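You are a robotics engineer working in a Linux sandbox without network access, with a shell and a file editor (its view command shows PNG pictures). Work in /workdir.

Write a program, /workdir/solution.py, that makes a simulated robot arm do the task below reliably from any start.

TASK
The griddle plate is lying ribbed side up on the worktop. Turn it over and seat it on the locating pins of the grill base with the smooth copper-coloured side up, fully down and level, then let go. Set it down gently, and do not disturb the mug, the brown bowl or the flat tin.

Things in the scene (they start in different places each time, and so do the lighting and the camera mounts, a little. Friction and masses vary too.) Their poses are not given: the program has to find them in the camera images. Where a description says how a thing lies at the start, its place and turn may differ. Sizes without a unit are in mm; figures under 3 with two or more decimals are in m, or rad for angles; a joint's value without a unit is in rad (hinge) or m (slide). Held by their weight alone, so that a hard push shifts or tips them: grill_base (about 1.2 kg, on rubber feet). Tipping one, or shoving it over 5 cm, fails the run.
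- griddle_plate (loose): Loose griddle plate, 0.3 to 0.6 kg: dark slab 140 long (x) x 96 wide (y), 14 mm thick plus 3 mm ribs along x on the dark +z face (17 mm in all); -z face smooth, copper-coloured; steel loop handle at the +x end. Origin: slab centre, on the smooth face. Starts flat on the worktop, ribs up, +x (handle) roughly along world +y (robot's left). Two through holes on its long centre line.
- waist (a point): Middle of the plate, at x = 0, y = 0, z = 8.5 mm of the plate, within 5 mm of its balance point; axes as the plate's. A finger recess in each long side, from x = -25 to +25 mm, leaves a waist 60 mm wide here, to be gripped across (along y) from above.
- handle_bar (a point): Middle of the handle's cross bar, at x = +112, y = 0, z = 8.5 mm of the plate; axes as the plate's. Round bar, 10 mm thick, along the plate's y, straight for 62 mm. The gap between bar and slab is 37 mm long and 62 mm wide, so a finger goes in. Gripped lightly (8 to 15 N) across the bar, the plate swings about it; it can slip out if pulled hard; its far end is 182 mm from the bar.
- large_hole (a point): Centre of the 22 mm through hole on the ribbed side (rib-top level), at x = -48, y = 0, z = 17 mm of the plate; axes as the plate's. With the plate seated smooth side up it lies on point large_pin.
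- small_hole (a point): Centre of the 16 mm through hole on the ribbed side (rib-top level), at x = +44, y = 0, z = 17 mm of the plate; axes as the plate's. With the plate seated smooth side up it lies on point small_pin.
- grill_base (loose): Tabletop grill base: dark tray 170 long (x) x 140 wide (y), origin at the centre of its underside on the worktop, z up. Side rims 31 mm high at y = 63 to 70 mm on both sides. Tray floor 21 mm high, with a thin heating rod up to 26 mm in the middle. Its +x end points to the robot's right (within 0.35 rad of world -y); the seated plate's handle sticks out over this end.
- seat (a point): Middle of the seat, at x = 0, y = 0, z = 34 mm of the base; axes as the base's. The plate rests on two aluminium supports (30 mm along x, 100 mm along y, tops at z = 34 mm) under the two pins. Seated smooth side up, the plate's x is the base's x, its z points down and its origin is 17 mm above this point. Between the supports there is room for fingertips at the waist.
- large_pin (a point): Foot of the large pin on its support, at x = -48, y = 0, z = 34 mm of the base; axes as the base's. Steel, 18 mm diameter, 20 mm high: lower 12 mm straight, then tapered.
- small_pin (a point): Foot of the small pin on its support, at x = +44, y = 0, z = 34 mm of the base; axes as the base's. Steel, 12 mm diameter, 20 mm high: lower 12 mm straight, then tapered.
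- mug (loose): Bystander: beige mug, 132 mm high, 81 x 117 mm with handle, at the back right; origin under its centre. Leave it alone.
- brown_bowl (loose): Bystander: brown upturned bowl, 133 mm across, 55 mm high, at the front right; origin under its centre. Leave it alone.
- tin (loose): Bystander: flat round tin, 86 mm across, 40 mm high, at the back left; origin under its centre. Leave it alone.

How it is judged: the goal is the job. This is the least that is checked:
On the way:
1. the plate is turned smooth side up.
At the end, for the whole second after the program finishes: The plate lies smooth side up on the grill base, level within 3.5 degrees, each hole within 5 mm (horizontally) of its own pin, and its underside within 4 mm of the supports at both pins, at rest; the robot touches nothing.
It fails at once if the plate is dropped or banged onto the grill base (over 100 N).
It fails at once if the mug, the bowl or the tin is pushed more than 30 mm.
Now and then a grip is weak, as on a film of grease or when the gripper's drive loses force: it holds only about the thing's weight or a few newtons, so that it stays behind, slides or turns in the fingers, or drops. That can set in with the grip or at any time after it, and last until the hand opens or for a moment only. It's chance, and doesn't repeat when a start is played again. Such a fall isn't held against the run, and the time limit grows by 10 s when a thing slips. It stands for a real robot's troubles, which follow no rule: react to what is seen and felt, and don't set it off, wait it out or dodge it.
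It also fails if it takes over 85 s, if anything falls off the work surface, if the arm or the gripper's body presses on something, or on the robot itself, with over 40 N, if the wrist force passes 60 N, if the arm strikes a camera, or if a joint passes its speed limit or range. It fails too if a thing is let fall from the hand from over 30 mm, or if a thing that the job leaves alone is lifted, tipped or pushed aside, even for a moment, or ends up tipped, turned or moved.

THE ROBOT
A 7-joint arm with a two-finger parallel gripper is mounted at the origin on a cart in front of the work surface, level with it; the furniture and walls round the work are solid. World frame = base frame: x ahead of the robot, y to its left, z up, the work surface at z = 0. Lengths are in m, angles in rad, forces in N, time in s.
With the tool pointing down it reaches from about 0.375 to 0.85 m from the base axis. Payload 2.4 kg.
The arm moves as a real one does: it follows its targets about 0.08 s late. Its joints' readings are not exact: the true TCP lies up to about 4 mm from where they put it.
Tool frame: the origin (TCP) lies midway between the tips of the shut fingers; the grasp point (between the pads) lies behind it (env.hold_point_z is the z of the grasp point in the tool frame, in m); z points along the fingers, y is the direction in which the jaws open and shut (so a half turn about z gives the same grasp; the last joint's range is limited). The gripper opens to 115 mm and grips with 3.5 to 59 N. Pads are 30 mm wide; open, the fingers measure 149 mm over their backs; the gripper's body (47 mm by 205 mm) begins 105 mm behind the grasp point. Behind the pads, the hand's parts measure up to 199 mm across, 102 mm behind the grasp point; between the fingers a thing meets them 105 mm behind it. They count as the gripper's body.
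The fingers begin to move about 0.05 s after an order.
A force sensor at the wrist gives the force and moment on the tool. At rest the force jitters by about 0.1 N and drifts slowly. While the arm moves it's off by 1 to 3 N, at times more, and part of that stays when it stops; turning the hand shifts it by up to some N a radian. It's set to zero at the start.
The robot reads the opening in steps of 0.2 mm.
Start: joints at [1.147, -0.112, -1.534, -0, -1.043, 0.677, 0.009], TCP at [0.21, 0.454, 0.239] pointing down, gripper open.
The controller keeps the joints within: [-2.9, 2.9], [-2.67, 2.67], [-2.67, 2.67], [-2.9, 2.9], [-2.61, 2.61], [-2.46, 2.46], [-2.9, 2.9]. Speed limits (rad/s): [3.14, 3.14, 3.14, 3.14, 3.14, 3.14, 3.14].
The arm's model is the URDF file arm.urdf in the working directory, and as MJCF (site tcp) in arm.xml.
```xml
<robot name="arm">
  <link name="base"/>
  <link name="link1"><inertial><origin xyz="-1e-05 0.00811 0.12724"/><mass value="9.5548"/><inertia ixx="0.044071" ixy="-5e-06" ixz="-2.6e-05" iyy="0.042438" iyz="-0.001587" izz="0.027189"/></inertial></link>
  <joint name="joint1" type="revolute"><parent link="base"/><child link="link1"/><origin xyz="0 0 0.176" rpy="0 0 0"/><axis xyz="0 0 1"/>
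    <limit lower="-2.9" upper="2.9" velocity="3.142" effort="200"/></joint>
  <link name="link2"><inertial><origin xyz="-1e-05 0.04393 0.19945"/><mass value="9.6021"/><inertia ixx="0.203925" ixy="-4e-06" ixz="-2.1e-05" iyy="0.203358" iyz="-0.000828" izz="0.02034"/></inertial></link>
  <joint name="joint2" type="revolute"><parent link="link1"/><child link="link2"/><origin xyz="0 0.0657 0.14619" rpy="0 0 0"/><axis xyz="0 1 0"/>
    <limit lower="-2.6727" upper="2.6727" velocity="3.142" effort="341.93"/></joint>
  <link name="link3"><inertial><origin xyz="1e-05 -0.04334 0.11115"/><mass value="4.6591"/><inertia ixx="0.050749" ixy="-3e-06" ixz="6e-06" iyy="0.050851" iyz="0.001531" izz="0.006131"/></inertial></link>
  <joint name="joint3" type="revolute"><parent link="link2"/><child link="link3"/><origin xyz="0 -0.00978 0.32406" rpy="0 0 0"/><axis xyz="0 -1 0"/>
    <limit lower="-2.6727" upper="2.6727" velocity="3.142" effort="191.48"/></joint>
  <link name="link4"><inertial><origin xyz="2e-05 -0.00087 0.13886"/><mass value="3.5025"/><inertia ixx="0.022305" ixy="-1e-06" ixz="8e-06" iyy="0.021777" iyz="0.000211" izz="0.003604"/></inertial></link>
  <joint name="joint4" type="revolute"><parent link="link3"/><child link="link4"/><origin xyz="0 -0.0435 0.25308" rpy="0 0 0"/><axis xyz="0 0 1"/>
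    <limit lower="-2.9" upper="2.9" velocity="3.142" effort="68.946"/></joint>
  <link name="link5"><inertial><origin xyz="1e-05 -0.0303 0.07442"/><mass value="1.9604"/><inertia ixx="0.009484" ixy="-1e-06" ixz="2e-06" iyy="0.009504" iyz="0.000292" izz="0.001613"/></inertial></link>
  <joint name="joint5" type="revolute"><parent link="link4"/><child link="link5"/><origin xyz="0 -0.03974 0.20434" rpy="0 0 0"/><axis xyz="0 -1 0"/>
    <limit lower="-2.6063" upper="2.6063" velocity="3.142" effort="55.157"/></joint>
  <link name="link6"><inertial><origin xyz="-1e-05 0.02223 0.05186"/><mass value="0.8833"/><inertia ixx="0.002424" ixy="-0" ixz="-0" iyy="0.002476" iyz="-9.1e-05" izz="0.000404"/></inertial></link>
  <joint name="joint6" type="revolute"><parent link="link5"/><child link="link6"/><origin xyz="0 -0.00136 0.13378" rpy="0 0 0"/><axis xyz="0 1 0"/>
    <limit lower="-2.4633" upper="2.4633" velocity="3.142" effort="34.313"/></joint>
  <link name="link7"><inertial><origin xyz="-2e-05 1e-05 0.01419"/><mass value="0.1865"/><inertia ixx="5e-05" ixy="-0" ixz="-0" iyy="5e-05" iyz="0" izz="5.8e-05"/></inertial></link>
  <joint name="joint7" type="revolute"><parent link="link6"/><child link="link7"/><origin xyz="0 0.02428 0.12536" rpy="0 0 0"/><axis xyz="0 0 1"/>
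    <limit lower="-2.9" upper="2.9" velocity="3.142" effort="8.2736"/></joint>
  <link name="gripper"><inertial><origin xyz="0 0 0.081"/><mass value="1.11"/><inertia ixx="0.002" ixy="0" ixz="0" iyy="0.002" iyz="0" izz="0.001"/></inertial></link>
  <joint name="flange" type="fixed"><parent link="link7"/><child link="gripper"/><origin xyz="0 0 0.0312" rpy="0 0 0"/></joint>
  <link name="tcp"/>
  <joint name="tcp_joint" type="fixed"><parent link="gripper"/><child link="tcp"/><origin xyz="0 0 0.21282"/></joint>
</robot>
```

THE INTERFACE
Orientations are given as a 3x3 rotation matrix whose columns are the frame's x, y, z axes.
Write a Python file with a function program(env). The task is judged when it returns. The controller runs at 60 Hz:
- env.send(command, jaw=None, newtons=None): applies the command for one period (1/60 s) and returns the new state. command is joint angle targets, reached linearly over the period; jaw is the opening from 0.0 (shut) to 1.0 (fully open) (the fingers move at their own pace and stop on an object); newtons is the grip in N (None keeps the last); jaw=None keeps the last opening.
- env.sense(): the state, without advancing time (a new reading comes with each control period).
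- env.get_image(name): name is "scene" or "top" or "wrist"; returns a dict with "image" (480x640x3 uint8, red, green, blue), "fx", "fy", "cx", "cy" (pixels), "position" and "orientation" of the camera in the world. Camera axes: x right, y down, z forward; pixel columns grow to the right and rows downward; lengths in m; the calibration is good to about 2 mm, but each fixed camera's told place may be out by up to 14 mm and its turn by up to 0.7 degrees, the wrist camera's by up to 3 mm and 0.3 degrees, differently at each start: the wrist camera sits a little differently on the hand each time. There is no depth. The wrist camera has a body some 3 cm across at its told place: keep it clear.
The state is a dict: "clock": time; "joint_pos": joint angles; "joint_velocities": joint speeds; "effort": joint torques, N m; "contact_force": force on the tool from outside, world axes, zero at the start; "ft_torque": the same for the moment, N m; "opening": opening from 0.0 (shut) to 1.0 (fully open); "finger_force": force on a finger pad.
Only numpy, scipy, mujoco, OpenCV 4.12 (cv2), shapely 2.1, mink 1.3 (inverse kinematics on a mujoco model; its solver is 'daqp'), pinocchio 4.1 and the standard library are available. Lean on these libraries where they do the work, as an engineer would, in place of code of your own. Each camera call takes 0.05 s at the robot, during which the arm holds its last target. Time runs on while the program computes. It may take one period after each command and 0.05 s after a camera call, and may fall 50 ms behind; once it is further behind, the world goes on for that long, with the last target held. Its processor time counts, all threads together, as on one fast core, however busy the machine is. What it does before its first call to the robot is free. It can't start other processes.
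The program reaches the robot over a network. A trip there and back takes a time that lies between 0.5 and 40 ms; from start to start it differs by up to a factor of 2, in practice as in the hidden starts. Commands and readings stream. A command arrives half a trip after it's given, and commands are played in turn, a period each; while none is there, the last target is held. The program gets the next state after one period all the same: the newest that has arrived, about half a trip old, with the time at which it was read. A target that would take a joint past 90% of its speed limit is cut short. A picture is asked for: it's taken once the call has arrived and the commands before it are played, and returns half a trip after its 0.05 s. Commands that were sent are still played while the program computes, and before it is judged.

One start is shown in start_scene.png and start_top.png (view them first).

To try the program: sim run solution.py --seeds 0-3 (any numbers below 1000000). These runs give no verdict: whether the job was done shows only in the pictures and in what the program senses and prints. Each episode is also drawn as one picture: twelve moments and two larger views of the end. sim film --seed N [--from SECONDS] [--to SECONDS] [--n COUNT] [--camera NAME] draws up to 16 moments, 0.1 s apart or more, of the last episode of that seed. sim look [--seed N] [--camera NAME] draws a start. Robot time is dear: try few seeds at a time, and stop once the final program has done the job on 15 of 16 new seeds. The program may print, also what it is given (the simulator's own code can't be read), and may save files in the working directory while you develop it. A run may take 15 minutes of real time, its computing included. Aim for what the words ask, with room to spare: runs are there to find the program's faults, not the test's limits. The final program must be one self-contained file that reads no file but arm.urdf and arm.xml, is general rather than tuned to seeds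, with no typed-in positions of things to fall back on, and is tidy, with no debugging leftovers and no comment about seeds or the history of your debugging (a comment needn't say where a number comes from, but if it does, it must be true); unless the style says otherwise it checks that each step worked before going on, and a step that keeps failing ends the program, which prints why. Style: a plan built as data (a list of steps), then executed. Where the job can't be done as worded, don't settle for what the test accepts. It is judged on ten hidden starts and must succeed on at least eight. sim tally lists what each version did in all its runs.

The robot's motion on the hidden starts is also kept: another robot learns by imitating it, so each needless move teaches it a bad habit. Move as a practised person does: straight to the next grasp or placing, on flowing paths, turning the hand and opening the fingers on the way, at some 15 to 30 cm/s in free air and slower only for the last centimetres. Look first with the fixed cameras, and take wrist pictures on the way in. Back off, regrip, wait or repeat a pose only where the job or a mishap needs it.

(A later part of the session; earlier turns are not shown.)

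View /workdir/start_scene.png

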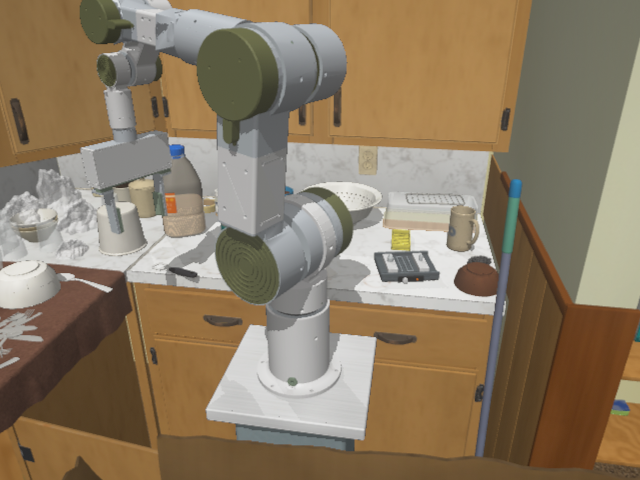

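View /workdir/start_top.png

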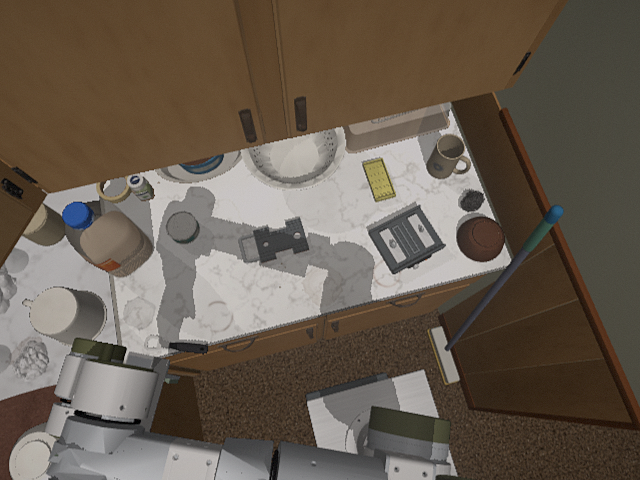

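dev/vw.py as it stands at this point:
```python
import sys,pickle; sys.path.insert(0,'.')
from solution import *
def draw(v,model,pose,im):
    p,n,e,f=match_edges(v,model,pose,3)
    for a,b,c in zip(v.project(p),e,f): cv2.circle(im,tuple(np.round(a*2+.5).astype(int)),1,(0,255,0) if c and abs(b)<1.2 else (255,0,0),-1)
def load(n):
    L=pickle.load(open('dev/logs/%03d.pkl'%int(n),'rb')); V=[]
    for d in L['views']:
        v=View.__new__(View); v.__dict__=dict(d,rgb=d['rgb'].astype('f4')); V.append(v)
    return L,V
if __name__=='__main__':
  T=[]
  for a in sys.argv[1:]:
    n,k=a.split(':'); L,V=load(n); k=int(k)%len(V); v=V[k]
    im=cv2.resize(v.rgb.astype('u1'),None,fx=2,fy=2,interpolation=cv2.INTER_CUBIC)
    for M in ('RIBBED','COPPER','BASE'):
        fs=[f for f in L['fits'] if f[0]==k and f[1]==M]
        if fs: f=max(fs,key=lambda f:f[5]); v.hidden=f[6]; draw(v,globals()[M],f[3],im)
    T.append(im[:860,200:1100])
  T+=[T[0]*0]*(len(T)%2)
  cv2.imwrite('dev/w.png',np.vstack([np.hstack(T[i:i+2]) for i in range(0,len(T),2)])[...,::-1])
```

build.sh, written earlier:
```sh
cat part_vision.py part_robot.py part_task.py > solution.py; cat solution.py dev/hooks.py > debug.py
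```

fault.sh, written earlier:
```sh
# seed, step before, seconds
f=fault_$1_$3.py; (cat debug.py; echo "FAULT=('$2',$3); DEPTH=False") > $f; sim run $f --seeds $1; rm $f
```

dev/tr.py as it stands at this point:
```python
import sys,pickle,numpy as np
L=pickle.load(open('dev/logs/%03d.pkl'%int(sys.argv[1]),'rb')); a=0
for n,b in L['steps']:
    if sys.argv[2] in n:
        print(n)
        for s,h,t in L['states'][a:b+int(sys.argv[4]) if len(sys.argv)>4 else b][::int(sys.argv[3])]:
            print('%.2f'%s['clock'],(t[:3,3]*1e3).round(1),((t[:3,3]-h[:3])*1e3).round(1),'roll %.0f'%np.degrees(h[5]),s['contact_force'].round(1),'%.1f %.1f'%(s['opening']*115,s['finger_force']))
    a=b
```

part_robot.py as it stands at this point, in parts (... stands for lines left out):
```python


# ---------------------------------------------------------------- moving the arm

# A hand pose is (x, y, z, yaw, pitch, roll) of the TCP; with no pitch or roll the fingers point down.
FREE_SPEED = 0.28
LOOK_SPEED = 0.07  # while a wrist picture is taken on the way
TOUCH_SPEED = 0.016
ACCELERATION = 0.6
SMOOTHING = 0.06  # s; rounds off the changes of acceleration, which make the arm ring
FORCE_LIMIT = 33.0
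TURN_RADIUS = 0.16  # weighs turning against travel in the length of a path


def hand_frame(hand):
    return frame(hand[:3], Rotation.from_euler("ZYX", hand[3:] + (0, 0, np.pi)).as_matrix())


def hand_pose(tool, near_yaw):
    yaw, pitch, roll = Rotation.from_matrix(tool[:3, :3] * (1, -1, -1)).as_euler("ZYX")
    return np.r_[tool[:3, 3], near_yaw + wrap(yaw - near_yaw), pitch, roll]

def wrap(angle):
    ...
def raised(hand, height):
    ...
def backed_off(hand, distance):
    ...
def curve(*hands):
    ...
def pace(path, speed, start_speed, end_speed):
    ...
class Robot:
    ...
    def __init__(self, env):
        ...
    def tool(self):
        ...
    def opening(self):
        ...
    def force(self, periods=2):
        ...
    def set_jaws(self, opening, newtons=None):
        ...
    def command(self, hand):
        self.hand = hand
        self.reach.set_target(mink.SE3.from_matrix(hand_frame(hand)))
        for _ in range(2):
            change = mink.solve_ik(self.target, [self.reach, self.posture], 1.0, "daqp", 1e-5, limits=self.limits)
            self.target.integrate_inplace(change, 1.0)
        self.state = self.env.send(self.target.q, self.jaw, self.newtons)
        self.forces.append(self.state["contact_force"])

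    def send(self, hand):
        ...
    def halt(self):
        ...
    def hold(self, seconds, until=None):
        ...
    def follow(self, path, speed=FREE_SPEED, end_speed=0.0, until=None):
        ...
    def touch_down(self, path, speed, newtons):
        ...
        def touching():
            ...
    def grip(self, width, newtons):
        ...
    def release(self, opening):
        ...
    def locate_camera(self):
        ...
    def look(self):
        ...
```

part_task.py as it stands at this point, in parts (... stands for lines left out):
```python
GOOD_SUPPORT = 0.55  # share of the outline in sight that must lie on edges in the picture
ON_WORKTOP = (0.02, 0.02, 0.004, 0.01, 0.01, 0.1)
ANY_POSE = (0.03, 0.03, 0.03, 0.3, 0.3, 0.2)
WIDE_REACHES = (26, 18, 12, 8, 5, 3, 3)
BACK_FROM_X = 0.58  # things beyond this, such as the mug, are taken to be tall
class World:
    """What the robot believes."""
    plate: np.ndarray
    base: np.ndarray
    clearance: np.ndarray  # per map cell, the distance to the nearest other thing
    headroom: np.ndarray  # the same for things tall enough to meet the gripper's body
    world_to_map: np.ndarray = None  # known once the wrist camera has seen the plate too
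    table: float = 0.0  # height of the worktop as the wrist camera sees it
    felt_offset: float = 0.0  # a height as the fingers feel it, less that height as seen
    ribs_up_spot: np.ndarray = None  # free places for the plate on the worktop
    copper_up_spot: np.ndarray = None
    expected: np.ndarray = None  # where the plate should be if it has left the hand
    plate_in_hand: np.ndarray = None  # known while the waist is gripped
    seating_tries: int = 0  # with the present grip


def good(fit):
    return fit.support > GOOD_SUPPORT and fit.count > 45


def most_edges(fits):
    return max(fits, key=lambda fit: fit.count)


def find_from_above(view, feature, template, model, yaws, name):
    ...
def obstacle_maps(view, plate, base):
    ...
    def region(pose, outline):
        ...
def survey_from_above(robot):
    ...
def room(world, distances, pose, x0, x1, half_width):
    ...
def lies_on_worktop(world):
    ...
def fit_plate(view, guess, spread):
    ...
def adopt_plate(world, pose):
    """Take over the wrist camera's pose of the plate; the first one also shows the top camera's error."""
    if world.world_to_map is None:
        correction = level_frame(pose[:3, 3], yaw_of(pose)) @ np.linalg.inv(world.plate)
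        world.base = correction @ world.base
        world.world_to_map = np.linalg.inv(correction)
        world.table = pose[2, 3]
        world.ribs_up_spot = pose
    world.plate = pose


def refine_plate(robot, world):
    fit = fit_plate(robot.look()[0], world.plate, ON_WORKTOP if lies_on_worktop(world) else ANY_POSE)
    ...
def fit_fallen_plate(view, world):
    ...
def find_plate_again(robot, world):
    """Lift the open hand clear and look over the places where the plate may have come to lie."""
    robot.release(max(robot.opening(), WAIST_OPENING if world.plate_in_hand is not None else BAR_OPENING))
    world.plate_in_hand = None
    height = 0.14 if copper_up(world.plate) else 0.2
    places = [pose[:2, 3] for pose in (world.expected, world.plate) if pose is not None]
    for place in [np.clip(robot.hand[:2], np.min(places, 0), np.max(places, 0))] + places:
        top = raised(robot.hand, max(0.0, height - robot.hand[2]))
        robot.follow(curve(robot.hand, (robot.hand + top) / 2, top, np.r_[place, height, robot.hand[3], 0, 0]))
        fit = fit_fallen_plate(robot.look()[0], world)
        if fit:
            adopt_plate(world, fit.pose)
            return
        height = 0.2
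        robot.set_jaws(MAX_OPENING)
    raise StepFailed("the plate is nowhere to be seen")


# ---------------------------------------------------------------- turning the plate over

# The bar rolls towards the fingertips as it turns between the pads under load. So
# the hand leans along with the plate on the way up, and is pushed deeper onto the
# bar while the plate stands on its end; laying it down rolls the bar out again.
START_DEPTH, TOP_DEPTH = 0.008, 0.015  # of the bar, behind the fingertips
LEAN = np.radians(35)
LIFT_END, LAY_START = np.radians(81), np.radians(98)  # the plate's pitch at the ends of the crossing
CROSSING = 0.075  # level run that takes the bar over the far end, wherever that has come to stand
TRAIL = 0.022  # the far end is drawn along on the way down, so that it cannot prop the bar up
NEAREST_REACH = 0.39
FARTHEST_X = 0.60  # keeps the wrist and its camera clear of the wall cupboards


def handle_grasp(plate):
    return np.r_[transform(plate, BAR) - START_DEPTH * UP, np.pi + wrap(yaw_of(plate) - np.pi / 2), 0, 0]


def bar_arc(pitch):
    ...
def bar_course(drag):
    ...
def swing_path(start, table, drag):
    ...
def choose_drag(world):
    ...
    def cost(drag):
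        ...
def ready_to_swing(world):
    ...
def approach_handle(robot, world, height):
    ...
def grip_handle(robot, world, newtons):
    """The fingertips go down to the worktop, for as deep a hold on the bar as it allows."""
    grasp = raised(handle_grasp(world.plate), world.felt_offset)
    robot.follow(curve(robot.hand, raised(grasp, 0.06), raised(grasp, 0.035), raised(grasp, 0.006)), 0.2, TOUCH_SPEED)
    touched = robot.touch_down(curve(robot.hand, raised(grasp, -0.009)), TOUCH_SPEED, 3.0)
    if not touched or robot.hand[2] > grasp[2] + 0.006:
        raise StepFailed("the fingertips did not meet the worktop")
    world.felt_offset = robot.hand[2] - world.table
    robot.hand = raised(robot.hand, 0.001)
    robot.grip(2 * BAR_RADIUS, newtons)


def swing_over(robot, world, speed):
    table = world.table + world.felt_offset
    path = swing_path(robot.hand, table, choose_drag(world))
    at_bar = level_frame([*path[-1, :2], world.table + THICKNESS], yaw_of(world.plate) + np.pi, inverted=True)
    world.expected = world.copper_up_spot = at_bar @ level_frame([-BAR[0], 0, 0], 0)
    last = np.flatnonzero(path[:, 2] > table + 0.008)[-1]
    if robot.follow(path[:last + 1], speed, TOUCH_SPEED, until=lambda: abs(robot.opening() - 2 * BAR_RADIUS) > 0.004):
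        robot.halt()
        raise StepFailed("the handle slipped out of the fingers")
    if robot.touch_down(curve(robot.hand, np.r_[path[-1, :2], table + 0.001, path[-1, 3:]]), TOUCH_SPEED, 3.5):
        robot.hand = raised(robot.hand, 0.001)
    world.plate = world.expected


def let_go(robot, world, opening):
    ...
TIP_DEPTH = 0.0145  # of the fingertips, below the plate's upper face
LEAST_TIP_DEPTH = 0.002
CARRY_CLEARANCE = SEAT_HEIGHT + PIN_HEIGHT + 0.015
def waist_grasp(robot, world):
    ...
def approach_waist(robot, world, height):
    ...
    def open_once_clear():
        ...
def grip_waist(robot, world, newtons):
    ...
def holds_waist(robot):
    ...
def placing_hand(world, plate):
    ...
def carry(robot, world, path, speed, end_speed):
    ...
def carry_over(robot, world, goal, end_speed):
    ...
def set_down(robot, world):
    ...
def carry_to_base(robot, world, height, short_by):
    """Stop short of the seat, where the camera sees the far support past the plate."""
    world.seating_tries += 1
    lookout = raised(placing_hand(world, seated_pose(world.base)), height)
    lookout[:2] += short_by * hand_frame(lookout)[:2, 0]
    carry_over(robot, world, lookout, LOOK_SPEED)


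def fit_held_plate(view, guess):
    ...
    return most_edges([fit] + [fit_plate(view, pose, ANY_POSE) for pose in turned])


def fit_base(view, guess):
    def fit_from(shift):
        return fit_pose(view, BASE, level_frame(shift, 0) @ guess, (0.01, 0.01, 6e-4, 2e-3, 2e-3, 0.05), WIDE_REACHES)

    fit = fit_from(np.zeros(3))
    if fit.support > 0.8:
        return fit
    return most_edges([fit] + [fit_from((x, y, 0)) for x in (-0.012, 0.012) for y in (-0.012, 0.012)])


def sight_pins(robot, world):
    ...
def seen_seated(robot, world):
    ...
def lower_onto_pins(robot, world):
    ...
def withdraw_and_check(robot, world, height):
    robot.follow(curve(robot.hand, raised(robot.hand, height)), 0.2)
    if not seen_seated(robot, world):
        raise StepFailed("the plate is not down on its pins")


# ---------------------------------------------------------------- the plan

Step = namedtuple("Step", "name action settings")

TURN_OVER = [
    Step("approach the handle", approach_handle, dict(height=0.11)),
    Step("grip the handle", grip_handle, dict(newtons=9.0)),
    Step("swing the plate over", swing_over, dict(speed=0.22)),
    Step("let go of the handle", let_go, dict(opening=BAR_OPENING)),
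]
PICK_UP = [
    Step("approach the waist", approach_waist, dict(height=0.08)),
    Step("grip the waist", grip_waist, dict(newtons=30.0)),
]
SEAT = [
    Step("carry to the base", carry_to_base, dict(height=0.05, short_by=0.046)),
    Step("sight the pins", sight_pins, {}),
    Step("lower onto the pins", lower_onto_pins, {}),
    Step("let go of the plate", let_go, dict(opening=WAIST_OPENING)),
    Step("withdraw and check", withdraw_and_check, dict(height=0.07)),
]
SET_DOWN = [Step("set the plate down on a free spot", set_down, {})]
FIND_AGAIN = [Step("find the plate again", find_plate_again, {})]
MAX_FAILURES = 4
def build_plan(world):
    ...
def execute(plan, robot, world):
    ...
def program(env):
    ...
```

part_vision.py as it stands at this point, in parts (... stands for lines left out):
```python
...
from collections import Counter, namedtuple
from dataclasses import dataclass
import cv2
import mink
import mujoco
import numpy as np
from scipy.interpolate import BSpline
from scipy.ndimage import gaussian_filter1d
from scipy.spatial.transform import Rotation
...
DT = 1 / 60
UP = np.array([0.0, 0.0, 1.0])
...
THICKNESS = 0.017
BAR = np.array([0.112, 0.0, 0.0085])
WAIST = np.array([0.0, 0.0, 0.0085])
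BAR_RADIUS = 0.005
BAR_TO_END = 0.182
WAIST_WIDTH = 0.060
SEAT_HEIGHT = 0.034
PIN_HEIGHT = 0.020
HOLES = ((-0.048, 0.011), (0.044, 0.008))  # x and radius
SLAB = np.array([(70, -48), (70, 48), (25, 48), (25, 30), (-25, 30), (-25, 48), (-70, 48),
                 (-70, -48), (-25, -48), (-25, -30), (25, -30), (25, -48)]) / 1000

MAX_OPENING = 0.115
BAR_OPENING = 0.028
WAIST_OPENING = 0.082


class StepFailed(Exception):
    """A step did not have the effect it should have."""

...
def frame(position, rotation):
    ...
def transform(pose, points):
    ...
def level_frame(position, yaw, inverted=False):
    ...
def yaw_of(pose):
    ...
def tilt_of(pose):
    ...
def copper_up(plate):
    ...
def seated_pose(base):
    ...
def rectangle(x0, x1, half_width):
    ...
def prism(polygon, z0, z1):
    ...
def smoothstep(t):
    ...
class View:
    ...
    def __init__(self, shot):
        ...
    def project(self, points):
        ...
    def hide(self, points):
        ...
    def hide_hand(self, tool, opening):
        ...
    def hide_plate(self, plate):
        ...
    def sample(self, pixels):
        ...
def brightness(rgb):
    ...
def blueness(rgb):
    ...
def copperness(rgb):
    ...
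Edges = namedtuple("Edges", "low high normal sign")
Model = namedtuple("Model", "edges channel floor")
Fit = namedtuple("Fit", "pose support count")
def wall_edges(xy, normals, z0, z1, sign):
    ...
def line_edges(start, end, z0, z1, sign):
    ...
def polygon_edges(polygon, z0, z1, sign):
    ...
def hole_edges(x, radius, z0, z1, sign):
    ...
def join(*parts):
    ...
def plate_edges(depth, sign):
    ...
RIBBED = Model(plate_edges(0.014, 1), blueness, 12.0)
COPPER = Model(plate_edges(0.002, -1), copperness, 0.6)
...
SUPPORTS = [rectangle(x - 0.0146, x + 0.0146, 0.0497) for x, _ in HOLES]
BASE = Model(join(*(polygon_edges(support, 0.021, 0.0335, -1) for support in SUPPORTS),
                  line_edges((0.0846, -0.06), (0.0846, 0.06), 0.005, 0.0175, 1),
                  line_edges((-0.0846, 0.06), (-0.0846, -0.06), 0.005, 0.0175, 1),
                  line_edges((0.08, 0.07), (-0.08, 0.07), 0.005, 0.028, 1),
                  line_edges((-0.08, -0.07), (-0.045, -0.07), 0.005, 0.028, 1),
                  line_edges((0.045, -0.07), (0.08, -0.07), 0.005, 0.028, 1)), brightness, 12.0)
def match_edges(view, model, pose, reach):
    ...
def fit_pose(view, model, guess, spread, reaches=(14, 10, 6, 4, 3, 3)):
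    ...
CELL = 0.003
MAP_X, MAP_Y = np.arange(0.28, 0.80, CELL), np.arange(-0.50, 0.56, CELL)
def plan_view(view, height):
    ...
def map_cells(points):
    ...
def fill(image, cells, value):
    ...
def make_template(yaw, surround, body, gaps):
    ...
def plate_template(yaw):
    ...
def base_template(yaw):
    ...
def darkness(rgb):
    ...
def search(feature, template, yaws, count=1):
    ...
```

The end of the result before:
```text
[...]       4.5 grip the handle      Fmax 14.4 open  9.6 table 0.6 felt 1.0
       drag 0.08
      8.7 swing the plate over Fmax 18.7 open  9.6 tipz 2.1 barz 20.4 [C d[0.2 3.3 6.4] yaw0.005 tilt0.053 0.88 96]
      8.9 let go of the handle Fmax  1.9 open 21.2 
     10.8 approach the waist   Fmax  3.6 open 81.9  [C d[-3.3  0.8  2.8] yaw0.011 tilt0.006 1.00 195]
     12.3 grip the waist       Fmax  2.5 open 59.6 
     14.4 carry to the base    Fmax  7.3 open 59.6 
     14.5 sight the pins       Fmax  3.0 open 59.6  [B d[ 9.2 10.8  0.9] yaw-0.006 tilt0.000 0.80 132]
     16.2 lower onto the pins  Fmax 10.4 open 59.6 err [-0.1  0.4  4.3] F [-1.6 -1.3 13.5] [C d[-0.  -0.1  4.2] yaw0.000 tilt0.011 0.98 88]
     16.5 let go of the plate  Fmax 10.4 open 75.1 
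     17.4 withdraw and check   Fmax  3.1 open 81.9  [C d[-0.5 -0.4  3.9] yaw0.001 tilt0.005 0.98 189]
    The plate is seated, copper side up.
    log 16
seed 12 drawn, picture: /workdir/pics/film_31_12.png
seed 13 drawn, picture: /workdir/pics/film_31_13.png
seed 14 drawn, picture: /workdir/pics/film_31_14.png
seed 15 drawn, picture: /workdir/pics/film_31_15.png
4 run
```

```bash
cd /workdir; python dev/vw.py 16:1 16:4 16:0 16:2; python dev/tr.py 16 swing 6 | sed -n '12,60p'; python - <<'E'
import pickle,numpy as np,mujoco
m=mujoco.MjModel.from_xml_path('arm.xml');D=mujoco.MjData(m)
def lk(q): D.qpos[:]=q; mujoco.mj_kinematics(m,D); return D.xpos[4:9].copy()
L=pickle.load(open('dev/logs/012.pkl','rb'))
for s,h,t in L['states'][-130::10]+L['states'][-1:]: print(round(s['clock'],2),h.round(2),s['joint_pos'].round(2),s['contact_force'].round(0),round(s['opening']*115))
print(lk(s['joint_pos']).round(3))
for n in (0,1,4,9,13,14,15,16):
  L=pickle.load(open('dev/logs/%03d.pkl'%n,'rb')); print(n,np.max([lk(s['joint_pos'])[:,0] for s,_,_ in L['states']],0).round(3))
E
```

View /workdir/dev/w.png

```text
5.53 [536.2  25.5 109.2] [ -0.1   6.4 -28.1] roll -31 [-0.4 -1.4 -3.2] 9.6 9.0
5.62 [534.7  16.9 128.2] [  1.1   9.3 -26.8] roll -32 [-0.1 -1.1 -5.4] 9.6 9.0
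5.72 [532.5   5.8 146.1] [  1.9  11.4 -22.7] roll -34 [ 0.2 -1.9 -3.4] 9.6 9.0
5.83 [530.1  -7.7 160.9] [  2.3   9.9 -15.6] roll -34 [-0.6 -3.1 -2.9] 9.6 9.0
5.92 [528.3 -20.6 171.6] [ 2.8  7.  -7.3] roll -34 [ 0.3 -3.1 -3.6] 9.6 9.0
6.03 [526.2 -28.9 175.9] [ 2.7  7.2 -1.5] roll -31 [ 0.1 -0.9 -1.6] 9.6 9.0
6.12 [524.1 -35.2 176.6] [2.5 9.5 2.2] roll -26 [ 2.2  0.8 14.9] 9.6 9.0
6.22 [521.9 -42.6 175.8] [ 2.5 11.2  4.7] roll -19 [ 2.2  1.2 17.9] 9.6 9.0
6.33 [519.3 -52.5 172.5] [ 2.2 11.2  3.8] roll -12 [-0.2  1.1 15.7] 9.6 9.0
6.42 [517.2 -62.4 170.1] [ 2.5 11.9  2.3] roll -6 [ 0.3 -2.1 14.3] 9.6 9.0
6.53 [514.6 -72.1 168.7] [ 2.4 12.5  1.1] roll -2 [ 0.5 -0.1 10.2] 9.6 9.0
6.62 [512.1 -81.  168.1] [ 2.6 15.3  0.5] roll -0 [1.1 0.2 1.6] 9.6 9.0
6.72 [509.2 -91.3 167.6] [ 3.2 20.4  0.7] roll -0 [0.7 0.3 0.4] 9.6 9.0
6.83 [ 505.8 -106.2  166.8] [ 4.4 25.1  2.8] roll 0 [ 0.8  2.2 -2.3] 9.6 9.0
6.92 [ 501.6 -127.   165.1] [ 5.1 25.   6.4] roll 0 [ 0.3  0.2 -3.7] 9.6 9.0
7.03 [ 497.4 -148.5  162.1] [ 5.5 23.6 10.9] roll 0 [-1.4 -0.5  0.3] 9.6 9.0
7.12 [ 492.6 -169.2  155.1] [ 5.2 22.1 13.6] roll 0 [ 1.  -0.4  0.1] 9.6 9.0
7.22 [ 488.1 -188.8  145.7] [ 4.9 20.5 16. ] roll 0 [ 1.5 -1.6  0.7] 9.6 9.0
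7.33 [ 483.8 -207.1  133.9] [ 4.4 18.7 18.2] roll 0 [ 0.3 -2.5 -0.1] 9.6 9.0
7.42 [ 479.9 -223.9  119.9] [ 3.9 16.5 20.3] roll 0 [ 0.8 -1.8 -0.6] 9.6 9.0
7.53 [ 476.7 -239.   103.4] [ 3.6 13.7 21.8] roll 0 [ 0.1 -1.   0.3] 9.6 9.0
7.62 [ 473.5 -251.8   84. ] [ 2.6 10.6 22. ] roll 0 [-1.  -3.7 -0.4] 9.6 9.0
7.72 [ 471.  -262.    63.8] [ 1.7  7.1 21.3] roll 0 [-0.3 -3.6 -1.1] 9.6 9.0
7.83 [ 469.2 -269.1   43.5] [ 0.7  3.4 17.2] roll 0 [-0.3 -4.1 -1.1] 9.6 9.0
7.92 [ 467.6 -271.9   26.2] [-0.6  1.9 10.4] roll 0 [ 0.6 -3.9 -1.1] 9.6 9.0
8.03 [ 467.2 -273.    15.2] [-0.9  1.1  4.6] roll 0 [-0.2 -1.7 -1.4] 9.6 9.0
8.12 [ 467.6 -273.5   10.3] [-0.5  0.8  1.5] roll 0 [-0.6 -1.7 -1.4] 9.6 9.0
8.22 [ 468.2 -273.7    9.2] [0.1 0.6 2. ] roll 0 [-0.1 -1.5 -0.6] 9.6 9.0
8.32 [ 468.6 -273.9    8.1] [0.5 0.5 2.5] roll 0 [-0.6 -0.9 -1. ] 9.6 9.0
8.43 [ 468.5 -274.1    6.3] [0.4 0.4 2.3] roll 0 [-0.4 -1.6 -1.2] 9.6 9.0
8.53 [ 468.4 -274.2    4.5] [0.3 0.2 1.6] roll 0 [-0.2 -1.9 -1.1] 9.6 9.0
18.51 [0.56 0.2  0.07 5.36 0.11 0.44] [ 0.11 -0.15 -2.01  0.37 -0.71  0.28 -2.25] [-1.  1. -0.] 72
18.68 [0.56 0.2  0.06 5.36 0.11 0.44] [ 0.11 -0.15 -2.01  0.37 -0.7   0.28 -2.25] [-1.  1. -0.] 72
18.84 [0.56 0.2  0.06 5.36 0.11 0.44] [ 0.11 -0.14 -2.01  0.37 -0.7   0.27 -2.25] [-1.  1.  0.] 72
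19.01 [0.56 0.2  0.06 5.36 0.11 0.44] [ 0.11 -0.13 -2.01  0.37 -0.69  0.27 -2.25] [-1.  1. -0.] 72
19.18 [0.56 0.2  0.06 5.36 0.11 0.44] [ 0.12 -0.12 -2.01  0.37 -0.69  0.27 -2.25] [-4. -3.  8.] 72
19.34 [0.56 0.2  0.06 5.36 0.11 0.44] [ 0.11 -0.12 -2.01  0.37 -0.69  0.27 -2.25] [ -9. -12.  13.] 64
19.51 [0.56 0.2  0.06 5.36 0.11 0.44] [ 0.12 -0.12 -2.01  0.38 -0.69  0.26 -2.26] [ 1.  3. -2.] 60
19.68 [0.56 0.2  0.06 5.36 0.11 0.44] [ 0.12 -0.12 -2.01  0.37 -0.69  0.27 -2.25] [-0.  1. -4.] 60
19.84 [0.56 0.2  0.09 5.36 0.11 0.44] [ 0.12 -0.14 -2.01  0.37 -0.71  0.28 -2.24] [-1.  2. -6.] 60
20.01 [0.56 0.2  0.1  5.35 0.1  0.41] [ 0.12 -0.17 -1.98  0.35 -0.73  0.3  -2.21] [ 1.  0. -2.] 60
20.18 [0.56 0.2  0.11 5.29 0.09 0.31] [ 0.15 -0.16 -1.91  0.29 -0.76  0.33 -2.11] [-1.  1. -3.] 60
20.34 [0.56 0.2  0.1  5.2  0.06 0.13] [ 0.23 -0.05 -1.77  0.16 -0.8   0.4  -1.92] [-1.  2. -5.] 60
20.51 [ 0.57  0.2   0.1   5.09  0.02 -0.06] [ 0.31  0.15 -1.55  0.06 -0.84  0.54 -1.71] [ 1. -0. -4.] 60
20.64 [ 0.57  0.2   0.09  5.03  0.01 -0.17] [ 0.34  0.32 -1.37  0.02 -0.85  0.67 -1.6 ] [ 2.  1. -4.] 60
[[0.33  0.128 0.6  ]
 [0.534 0.157 0.574]
 [0.605 0.183 0.464]
 [0.588 0.206 0.34 ]
 [0.586 0.206 0.309]]
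0 [0.345 0.538 0.615 0.604 0.605]
1 [0.321 0.522 0.593 0.584 0.584]
4 [0.317 0.513 0.586 0.577 0.577]
9 [0.311 0.509 0.578 0.569 0.569]
13 [0.317 0.499 0.562 0.56  0.56 ]
14 [0.295 0.493 0.554 0.547 0.547]
15 [0.277 0.444 0.5   0.491 0.491]
16 [0.294 0.49  0.546 0.544 0.545]
```

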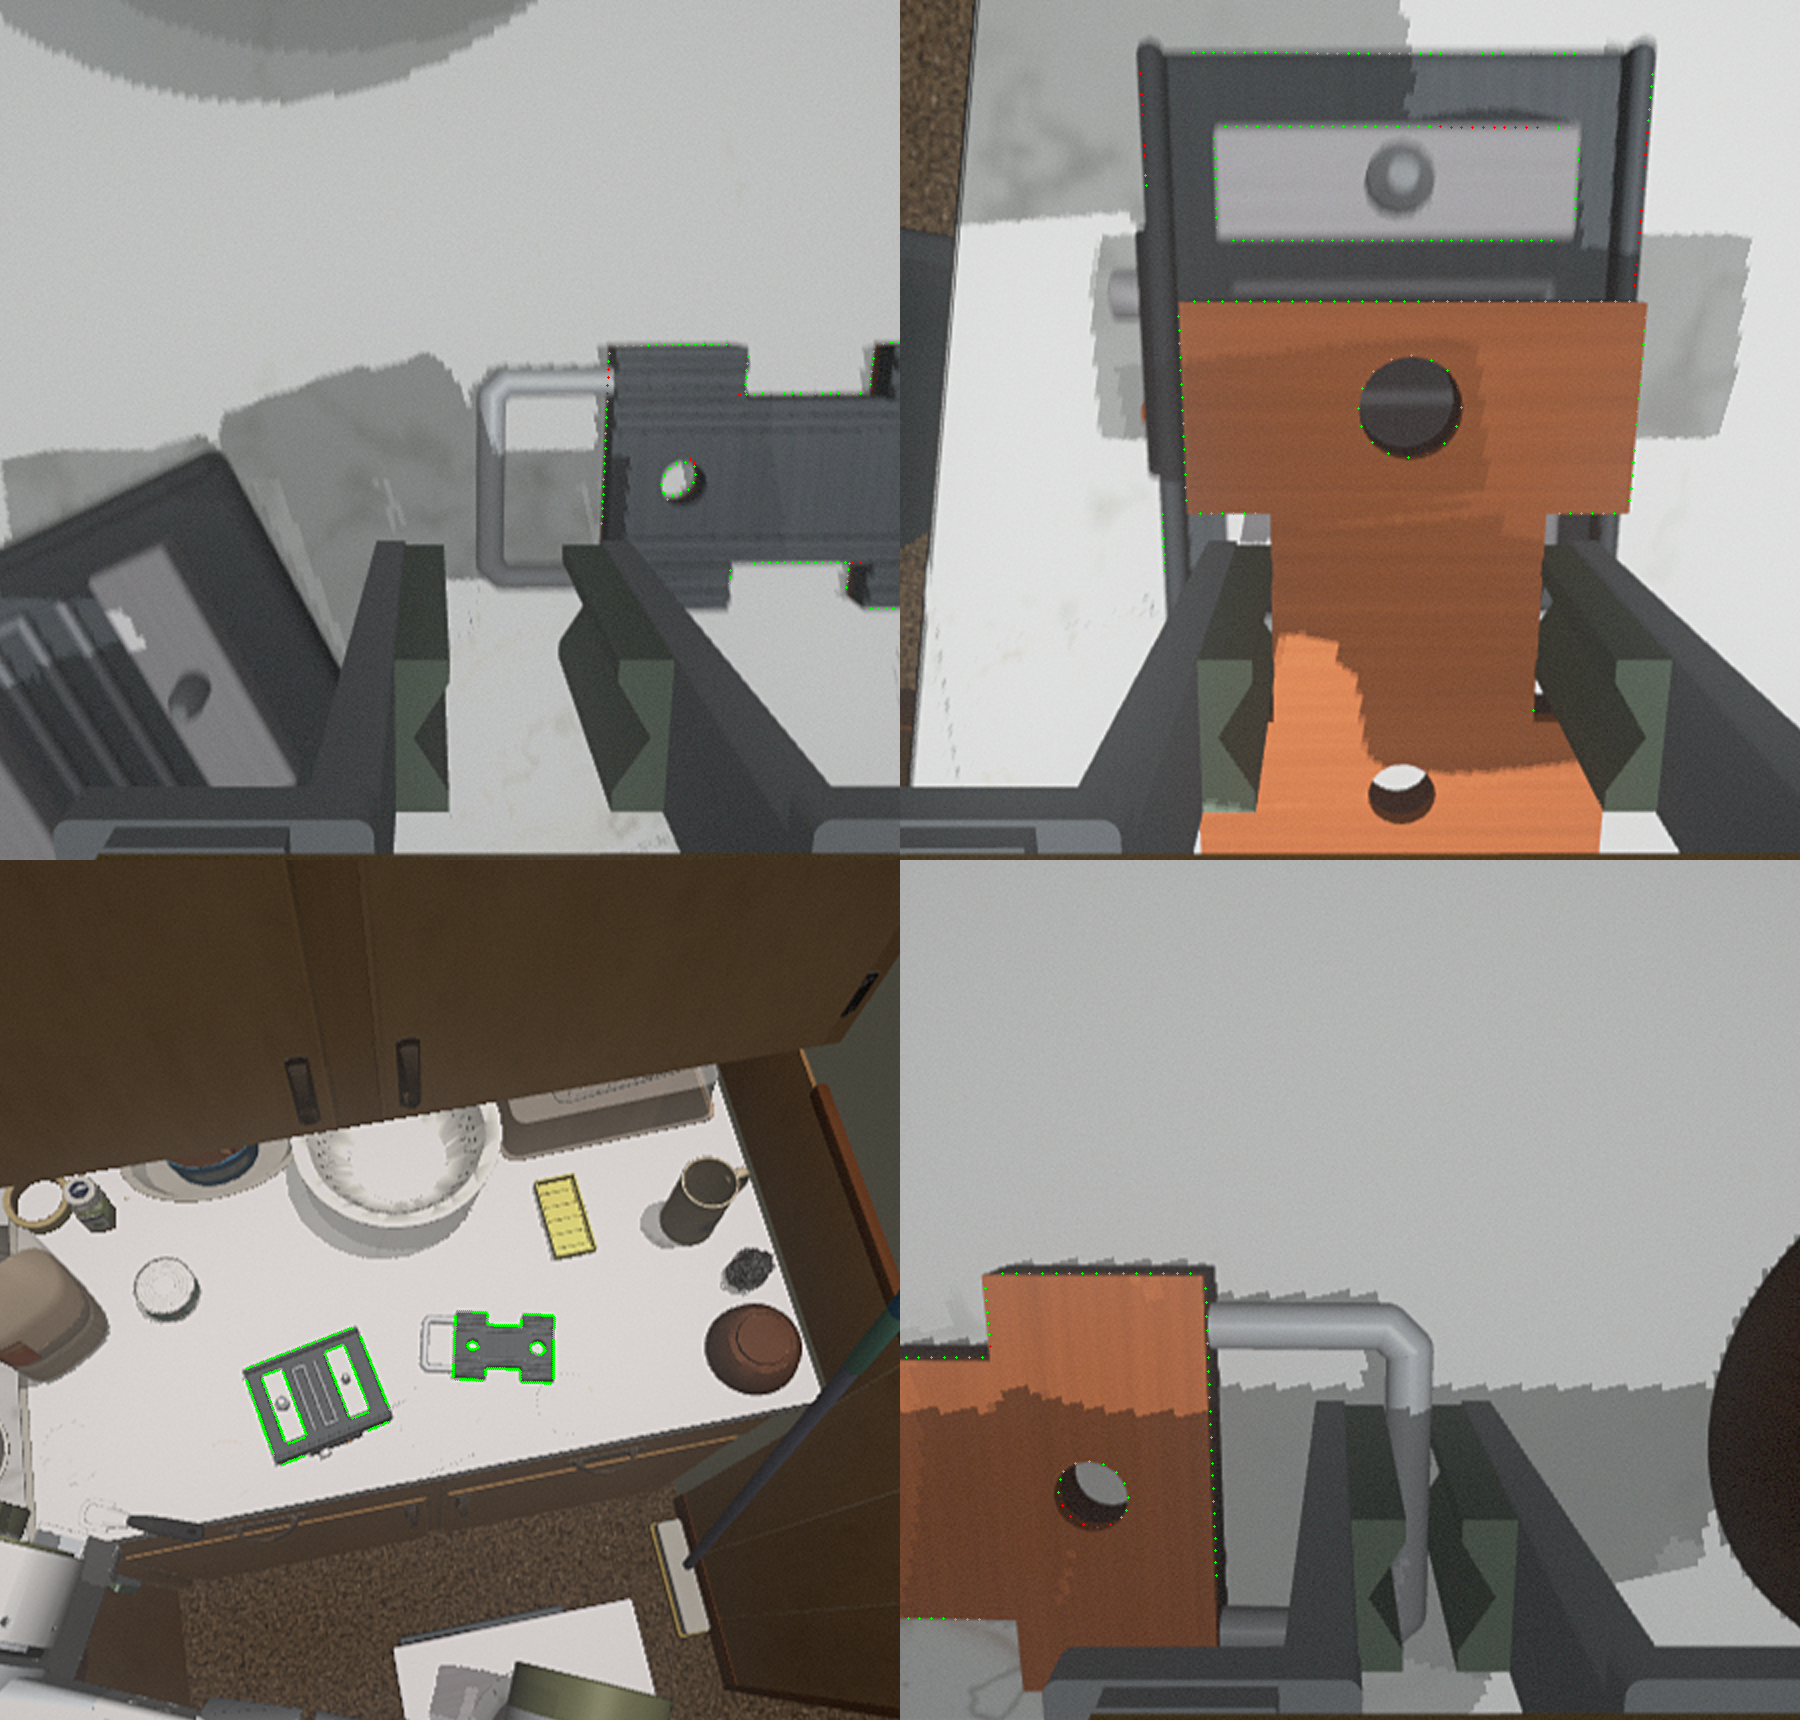

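```bash
cd /workdir; python - <<'E'
import pickle,numpy as np,mujoco
m=mujoco.MjModel.from_xml_path('arm.xml');D=mujoco.MjData(m)
def lk(q): D.qpos[:]=q; mujoco.mj_kinematics(m,D); return D.xpos[4:9].copy()
L=pickle.load(open('dev/logs/012.pkl','rb'))
for s,h,t in L['states'][-8:]: k=lk(s['joint_pos']); print(round(s['clock'],3),k[1].round(3),k[2].round(3),s['effort'].round(0))
for n in (0,1,4):
  L=pickle.load(open('dev/logs/%03d.pkl'%n,'rb')); K=np.array([lk(s['joint_pos']) for s,_,_ in L['states']]); 
  for y in (0,.1,.2,.3): sel=K[abs(K[:,2,1]-y)<.05]; print(n,y,sel[sel[:,2,0].argmax()][1:3].round(3).tolist() if len(sel) else '')
E
sim film --seed 9 --from 20.4 --to 20.7 --n 2 --camera top
```

View /workdir/pics/film_27_9.png

```text
20.542 [0.5   0.136 0.581] [0.571 0.163 0.471] [  1. -36.  50.  -3.   1.   2.   0.]
20.558 [0.506 0.141 0.581] [0.577 0.167 0.47 ] [  2. -42.  49.  -3.   0.   2.   0.]
20.575 [0.512 0.145 0.58 ] [0.583 0.171 0.469] [  2. -48.  47.  -3.   0.   2.   0.]
20.592 [0.518 0.148 0.578] [0.589 0.174 0.468] [  2. -53.  46.  -3.   0.   2.   0.]
20.608 [0.524 0.152 0.577] [0.595 0.178 0.467] [  3. -58.  46.  -3.   0.   2.   0.]
20.625 [0.529 0.155 0.576] [0.6   0.181 0.466] [  3. -62.  46.  -3.   0.   2.   0.]
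20.642 [0.534 0.157 0.574] [0.605 0.183 0.464] [  4. -65.  45.  -4.   0.   2.   0.]
20.642 [0.534 0.157 0.574] [0.605 0.183 0.464] [  4. -65.  45.  -4.   0.   2.   0.]
0 0 [[0.442, 0.041, 0.58], [0.505, 0.05, 0.462]]
0 0.1 [[0.457, 0.12, 0.644], [0.533, 0.146, 0.536]]
0 0.2 [[0.519, 0.214, 0.496], [0.581, 0.249, 0.383]]
0 0.3 [[0.538, 0.24, 0.581], [0.615, 0.278, 0.478]]
1 0 [[0.484, 0.038, 0.576], [0.55, 0.046, 0.46]]
1 0.1 [[0.506, 0.127, 0.572], [0.576, 0.147, 0.46]]
1 0.2 [[0.522, 0.191, 0.567], [0.593, 0.219, 0.458]]
1 0.3 [[0.514, 0.22, 0.563], [0.584, 0.252, 0.454]]
4 0 [[0.482, 0.041, 0.567], [0.547, 0.049, 0.45]]
4 0.1 [[0.482, 0.125, 0.641], [0.559, 0.149, 0.534]]
4 0.2 [[0.513, 0.194, 0.589], [0.586, 0.225, 0.482]]
4 0.3 [[0.465, 0.214, 0.64], [0.538, 0.252, 0.534]]
picture: /workdir/pics/part_3_9.png
```

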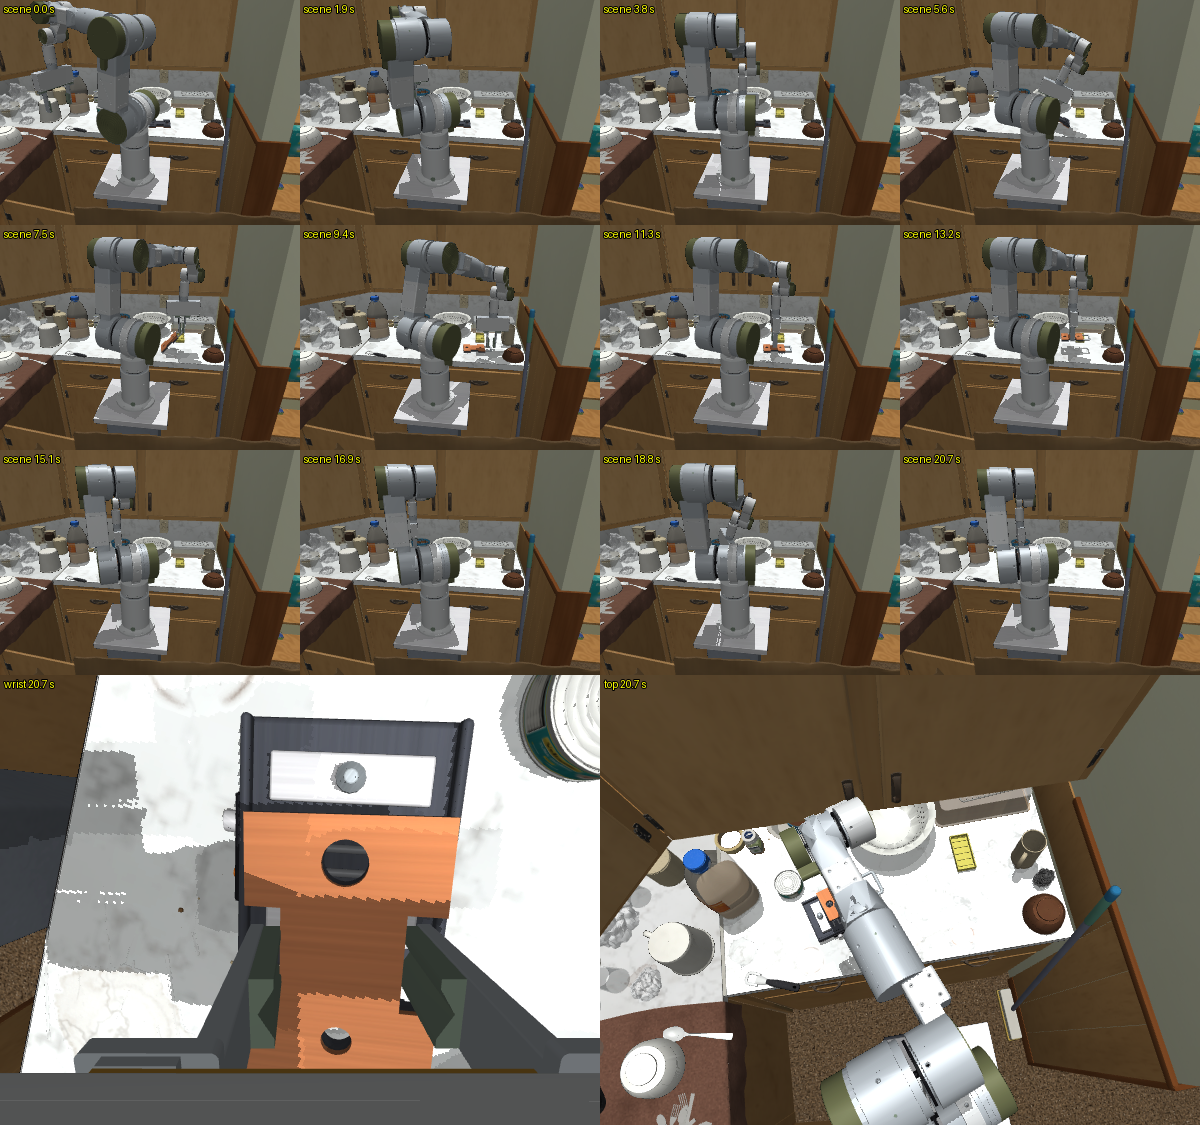

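```bash
cd /workdir; python - <<'E'
s=open('part_robot.py').read()
s=s.replace('''def pace(''','''def clear_of_cupboards(tool):
    """Lean the hand back about its fingertips as far as is needed to keep the wrist off the wall cupboards."""
    x, y, _ = transform(tool, -WRIST_LENGTH * UP)
    housing_x = x + WRIST_HOUSING * abs(y) / np.hypot(x, y)
    excess = housing_x - np.interp(y, *HOUSING_LIMIT)
    lean = 0.003 * np.logaddexp(0, excess / 0.003) / WRIST_LENGTH
    return frame(tool[:3, 3], Rotation.from_rotvec([0, -lean, 0]).as_matrix() @ tool[:3, :3])


def pace(''').replace("from_matrix(hand_frame(hand))","from_matrix(clear_of_cupboards(hand_frame(hand)))")
s=s.replace("in the length of a path\n","in the length of a path\nWRIST_LENGTH = 0.369  # from the TCP back to joint 6\nWRIST_HOUSING = 0.114  # that joint's housing sticks out this far sideways\nHOUSING_LIMIT = (0.22, 0.29), (0.627, 0.652)  # its greatest x by y: less where the cupboards' handles stick out\n")
s=s.replace("LOOK_SPEED = 0.07  # while a wrist picture is taken on the way","LOOK_SPEED = 0.03  # while a wrist picture is taken on the way; faster blurs it")
open('part_robot.py','w').write(s)
s=open('part_task.py').read()
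s=s.replace('''    felt_offset: float = 0.0  # a height as the fingers feel it, less that height as seen
''','''    felt_table: float = None  # and as the fingertips have felt it
''').replace('''    seating_tries: int = 0  # with the present grip
''','''    seating_tries: int = 0  # with the present grip

    @property
    def felt_offset(self):
        return 0.0 if self.felt_table is None else self.felt_table - self.table
''')
s=s.replace('''    world.felt_offset = robot.hand[2] - world.table
''','''    world.felt_table = robot.hand[2] - PAD_WIDTH / 2 * abs(robot.tool()[2, 0])
''').replace("    table = world.table + world.felt_offset\n","    table = world.felt_table\n")
s=s.replace('''    world.plate = pose

''','''    world.plate = pose
    if copper_up(pose) and tilt_of(pose) < 0.02 and lies_on_worktop(world):
        world.table = world.base[2, 3] = pose[2, 3] - THICKNESS

''')
s=s.replace("0.008, 0.015  #","0.008, 0.014  #").replace("FARTHEST_X = 0.60  # keeps the wrist and its camera clear of the wall cupboards","FARTHEST_X = 0.59  # the wall cupboards leave no room for the wrist beyond this")
s=s.replace("carry_over(robot, world, lookout, LOOK_SPEED)","carry_over(robot, world, lookout, LOOK_SPEED / 2)")
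s=s.replace('''    fit = fit_from(np.zeros(3))
    if fit.support > 0.8:''','''    fit = fit_from(np.zeros(3))
    if fit.support > 0.9:''')
s=s.replace('''        top = raised(robot.hand, max(0.0, height - robot.hand[2]))
        robot.follow(curve(robot.hand, (robot.hand + top) / 2, top, np.r_[place, height, robot.hand[3], 0, 0]))
''','''        top = raised(robot.hand, max(0.0, height - robot.hand[2]))
        above = np.r_[min(place[0], FARTHEST_X - 0.03), place[1], height, robot.hand[3], 0, 0]
        robot.follow(curve(robot.hand, (robot.hand + top) / 2, top, above))
''')
open('part_task.py','w').write(s)
s=open('part_vision.py').read()
s=s.replace("MAX_OPENING = 0.115\n","PAD_WIDTH = 0.030\nMAX_OPENING = 0.115\n")
open('part_vision.py','w').write(s)
E
sh build.sh;  sh fault.sh 9 "sight the pins" 0.1; sim run debug.py --seeds 6;sim run debug.py --seeds 15; sh fault.sh 11 "sight the pins" 0.45
```

```text
seed 9: ran (25.64 s, 0.34 s of it while the program computed)
  peaks (forces smoothed over 0.04 s; joint_speed as a share of its limit): {'wrist_N': 20.4, 'joint_speed': 0.54}
  printed:
      2.9 approach the handle  Fmax  3.7 open 28.0  [R d[-12.1  -3.7   2.5] yaw0.019 tilt0.002 0.88 149]
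      4.7 grip the handle      Fmax 13.5 open  9.6 table 2.5 felt -1.0
       drag 0.09
      8.8 swing the plate over Fmax 16.4 open  9.6 tipz 2.0
      9.0 let go of the handle Fmax  2.6 open 21.2 
     11.0 approach the waist   Fmax  4.6 open 81.9  [C d[-0.5  0.6  0.5] yaw0.009 tilt0.002 0.99 197]
     12.5 grip the waist       Fmax  3.0 open 59.6 
     14.9 carry to the base    Fmax  6.9 open 59.6 
     15.0 sight the pins       Fmax  4.5 open 59.6  [C d[ 0.6 -0.1  1.1] yaw-0.003 tilt0.009 1.00 90] [B d[1.2 1.1 0.7] yaw-0.001 tilt0.001 1.00 162]
       INJECT [569. 201.  88.]
     15.6 lower onto the pins  Fmax  5.2 open 50.2 
    15.6 s: 'lower onto the pins' failed: the plate slipped out of the fingers.
     16.9 find the plate again Fmax  3.9 open 81.9  [C d[-0.   0.   0.2] yaw0.000 tilt0.633 0.91 154]
     18.1 approach the waist   Fmax  2.1 open 81.9  [C d[-1.4 -0.6 -0.1] yaw0.005 tilt0.656 1.00 198]
     19.8 grip the waist       Fmax 22.7 open 60.3 
     21.0 carry to the base    Fmax 19.8 open 60.3 
     21.1 sight the pins       Fmax  5.1 open 60.3  [C d[-4.4 -1.5  2.1] yaw0.005 tilt0.097 0.98 90] [B d[ 0.2 -0.1  0.5] yaw0.000 tilt0.001 1.00 159]
     23.2 lower onto the pins  Fmax  9.2 open 60.3 err [-0.2  0.2  1.3] F [-1.2 -2.  13.4]
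     23.4 let go of the plate  Fmax 12.8 open 75.8 
     24.3 withdraw and check   Fmax  3.8 open 81.9  [C d[-0.7  0.3  0.3] yaw-0.001 tilt0.011 0.97 196]
    The plate is seated, copper side up.
    log 17
seed 9 drawn, picture: /workdir/pics/film_32_9.png
1 run
seed 6: ran (18.85 s, 0.08 s of it while the program computed)
  peaks (forces smoothed over 0.04 s; joint_speed as a share of its limit): {'wrist_N': 13.21, 'joint_speed': 0.58}
  printed:
      2.7 approach the handle  Fmax  4.9 open 28.0  [R d[-0.8  3.4  4.3] yaw0.008 tilt0.002 0.88 160]
      4.5 grip the handle      Fmax  9.0 open  9.6 table 4.3 felt -2.4
       drag 0.03
      8.9 swing the plate over Fmax 14.2 open  9.8 tipz 2.1 barz 8.7 [C d[-1.4 -0.   0.2] yaw0.013 tilt0.023 0.88 99]
      9.1 let go of the handle Fmax  6.0 open 21.2 
     11.1 approach the waist   Fmax  6.6 open 81.9  [C d[-1.   0.7 -0.3] yaw0.012 tilt0.005 0.98 195]
     12.6 grip the waist       Fmax  5.6 open 59.6 
     14.4 carry to the base    Fmax 10.2 open 59.6 
     14.5 sight the pins       Fmax  6.3 open 59.6  [C d[-0.3 -0.5  1.9] yaw0.000 tilt0.008 1.00 90] [B d[-5.6  5.   0.4] yaw-0.003 tilt0.000 1.00 111]
     16.4 lower onto the pins  Fmax  7.7 open 59.6 err [-0.2 -0.7  2.2] F [-2.6 -0.5  8.8]
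     16.6 let go of the plate  Fmax 11.2 open 75.1 
     17.5 withdraw and check   Fmax  6.4 open 81.9  [C d[-0.3  0.1  1. ] yaw0.003 tilt0.003 0.99 191]
    The plate is seated, copper side up.
    log 18
seed 6 drawn, picture: /workdir/pics/film_33_6.png
1 run
seed 15: ran (25.66 s, 0.63 s of it while the program computed)
  peaks (forces smoothed over 0.04 s; joint_speed as a share of its limit): {'wrist_N': 16.37, 'joint_speed': 0.44}
  printed:
      3.1 approach the handle  Fmax  3.9 open 28.0  [R d[-0.2 -2.9  2.4] yaw0.010 tilt0.002 0.89 162]
      4.9 grip the handle      Fmax 13.5 open  9.6 table 2.4 felt -0.9
       drag 0.08
      5.3 swing the plate over Fmax  6.1 open  3.9 tipz 13.6
    5.3 s: 'swing the plate over' failed: the handle slipped out of the fingers.
      7.5 find the plate again Fmax 18.3 open 28.0  [R d[ 1.6 -0.7  2.2] yaw0.007 tilt0.007 0.98 185]
      9.1 approach the handle  Fmax  3.3 open 28.0  [R d[ 1.4 -0.9 -1.4] yaw-0.001 tilt0.004 0.88 163]
     10.9 grip the handle      Fmax 17.0 open  9.6 table 2.4 felt -0.9
       drag 0.08
     15.1 swing the plate over Fmax 18.2 open  9.6 tipz 2.0 barz 17.7 [C d[1.2 3.1 4.1] yaw0.005 tilt0.048 0.86 96]
     15.4 let go of the handle Fmax  2.1 open 21.2 
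     17.4 approach the waist   Fmax  4.1 open 81.9  [C d[-2.3  0.4  1.2] yaw0.008 tilt0.005 1.00 195]
     18.9 grip the waist       Fmax  2.5 open 59.6 
     21.1 carry to the base    Fmax  7.2 open 59.6 
     21.2 sight the pins       Fmax  4.8 open 59.6  [C d[-2.  -0.8  0.6] yaw-0.000 tilt0.002 1.00 91] [B d[-3.2 -2.8  0.1] yaw-0.002 tilt0.000 1.00 162]
     23.2 lower onto the pins  Fmax  7.0 open 59.6 err [-0.   0.5  0.9] F [-1.9  0.7  9.9]
     23.4 let go of the plate  Fmax 12.6 open 75.1 
     24.3 withdraw and check   Fmax  3.6 open 81.9  [C d[-0.6  0.4  1.6] yaw0.002 tilt0.005 0.97 188]
    The plate is seated, copper side up.
    log 19
seed 15 drawn, picture: /workdir/pics/film_34_15.png
1 run
seed 11: ran (18.36 s, 0.1 s of it while the program computed)
  peaks (forces smoothed over 0.04 s; joint_speed as a share of its limit): {'wrist_N': 26.8, 'joint_speed': 0.57}
  printed:
      2.5 approach the handle  Fmax  3.5 open 28.0  [R d[14.1  1.1  2.1] yaw0.011 tilt0.001 0.89 170]
      4.3 grip the handle      Fmax 17.9 open  9.6 table 2.1 felt -0.4
       drag 0.19
      8.3 swing the plate over Fmax 13.1 open  9.6 tipz 3.7
      8.6 let go of the handle Fmax  6.3 open 21.2 
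     10.6 approach the waist   Fmax  3.4 open 81.9  [C d[ 0.5  2.8 -1. ] yaw-0.001 tilt0.003 1.00 198]
     12.1 grip the waist       Fmax  3.5 open 59.6 
     13.9 carry to the base    Fmax  6.8 open 59.6 
     14.0 sight the pins       Fmax  4.5 open 59.6  [C d[-0.5 -0.2  1.5] yaw0.002 tilt0.006 0.99 89] [B d[-2.7  3.4  0.4] yaw-0.001 tilt0.000 0.99 111]
       INJECT [466. -57.  84.]
     15.4 lower onto the pins  Fmax 14.3 open  2.6 err [-2.4 -0.9 15.7] F [-3.1 -0.8 13.3] [C d[ 1.1 -0.5  0.2] yaw-0.019 tilt0.028 1.00 122]
     16.1 let go of the plate  Fmax 27.9 open 75.6 
     17.0 withdraw and check   Fmax  3.9 open 81.9  [C d[ 0.7 -0.4  0.8] yaw-0.016 tilt0.009 1.00 197]
    The plate is seated, copper side up.
    log 20
seed 11 drawn, picture: /workdir/pics/film_35_11.png
1 run
```

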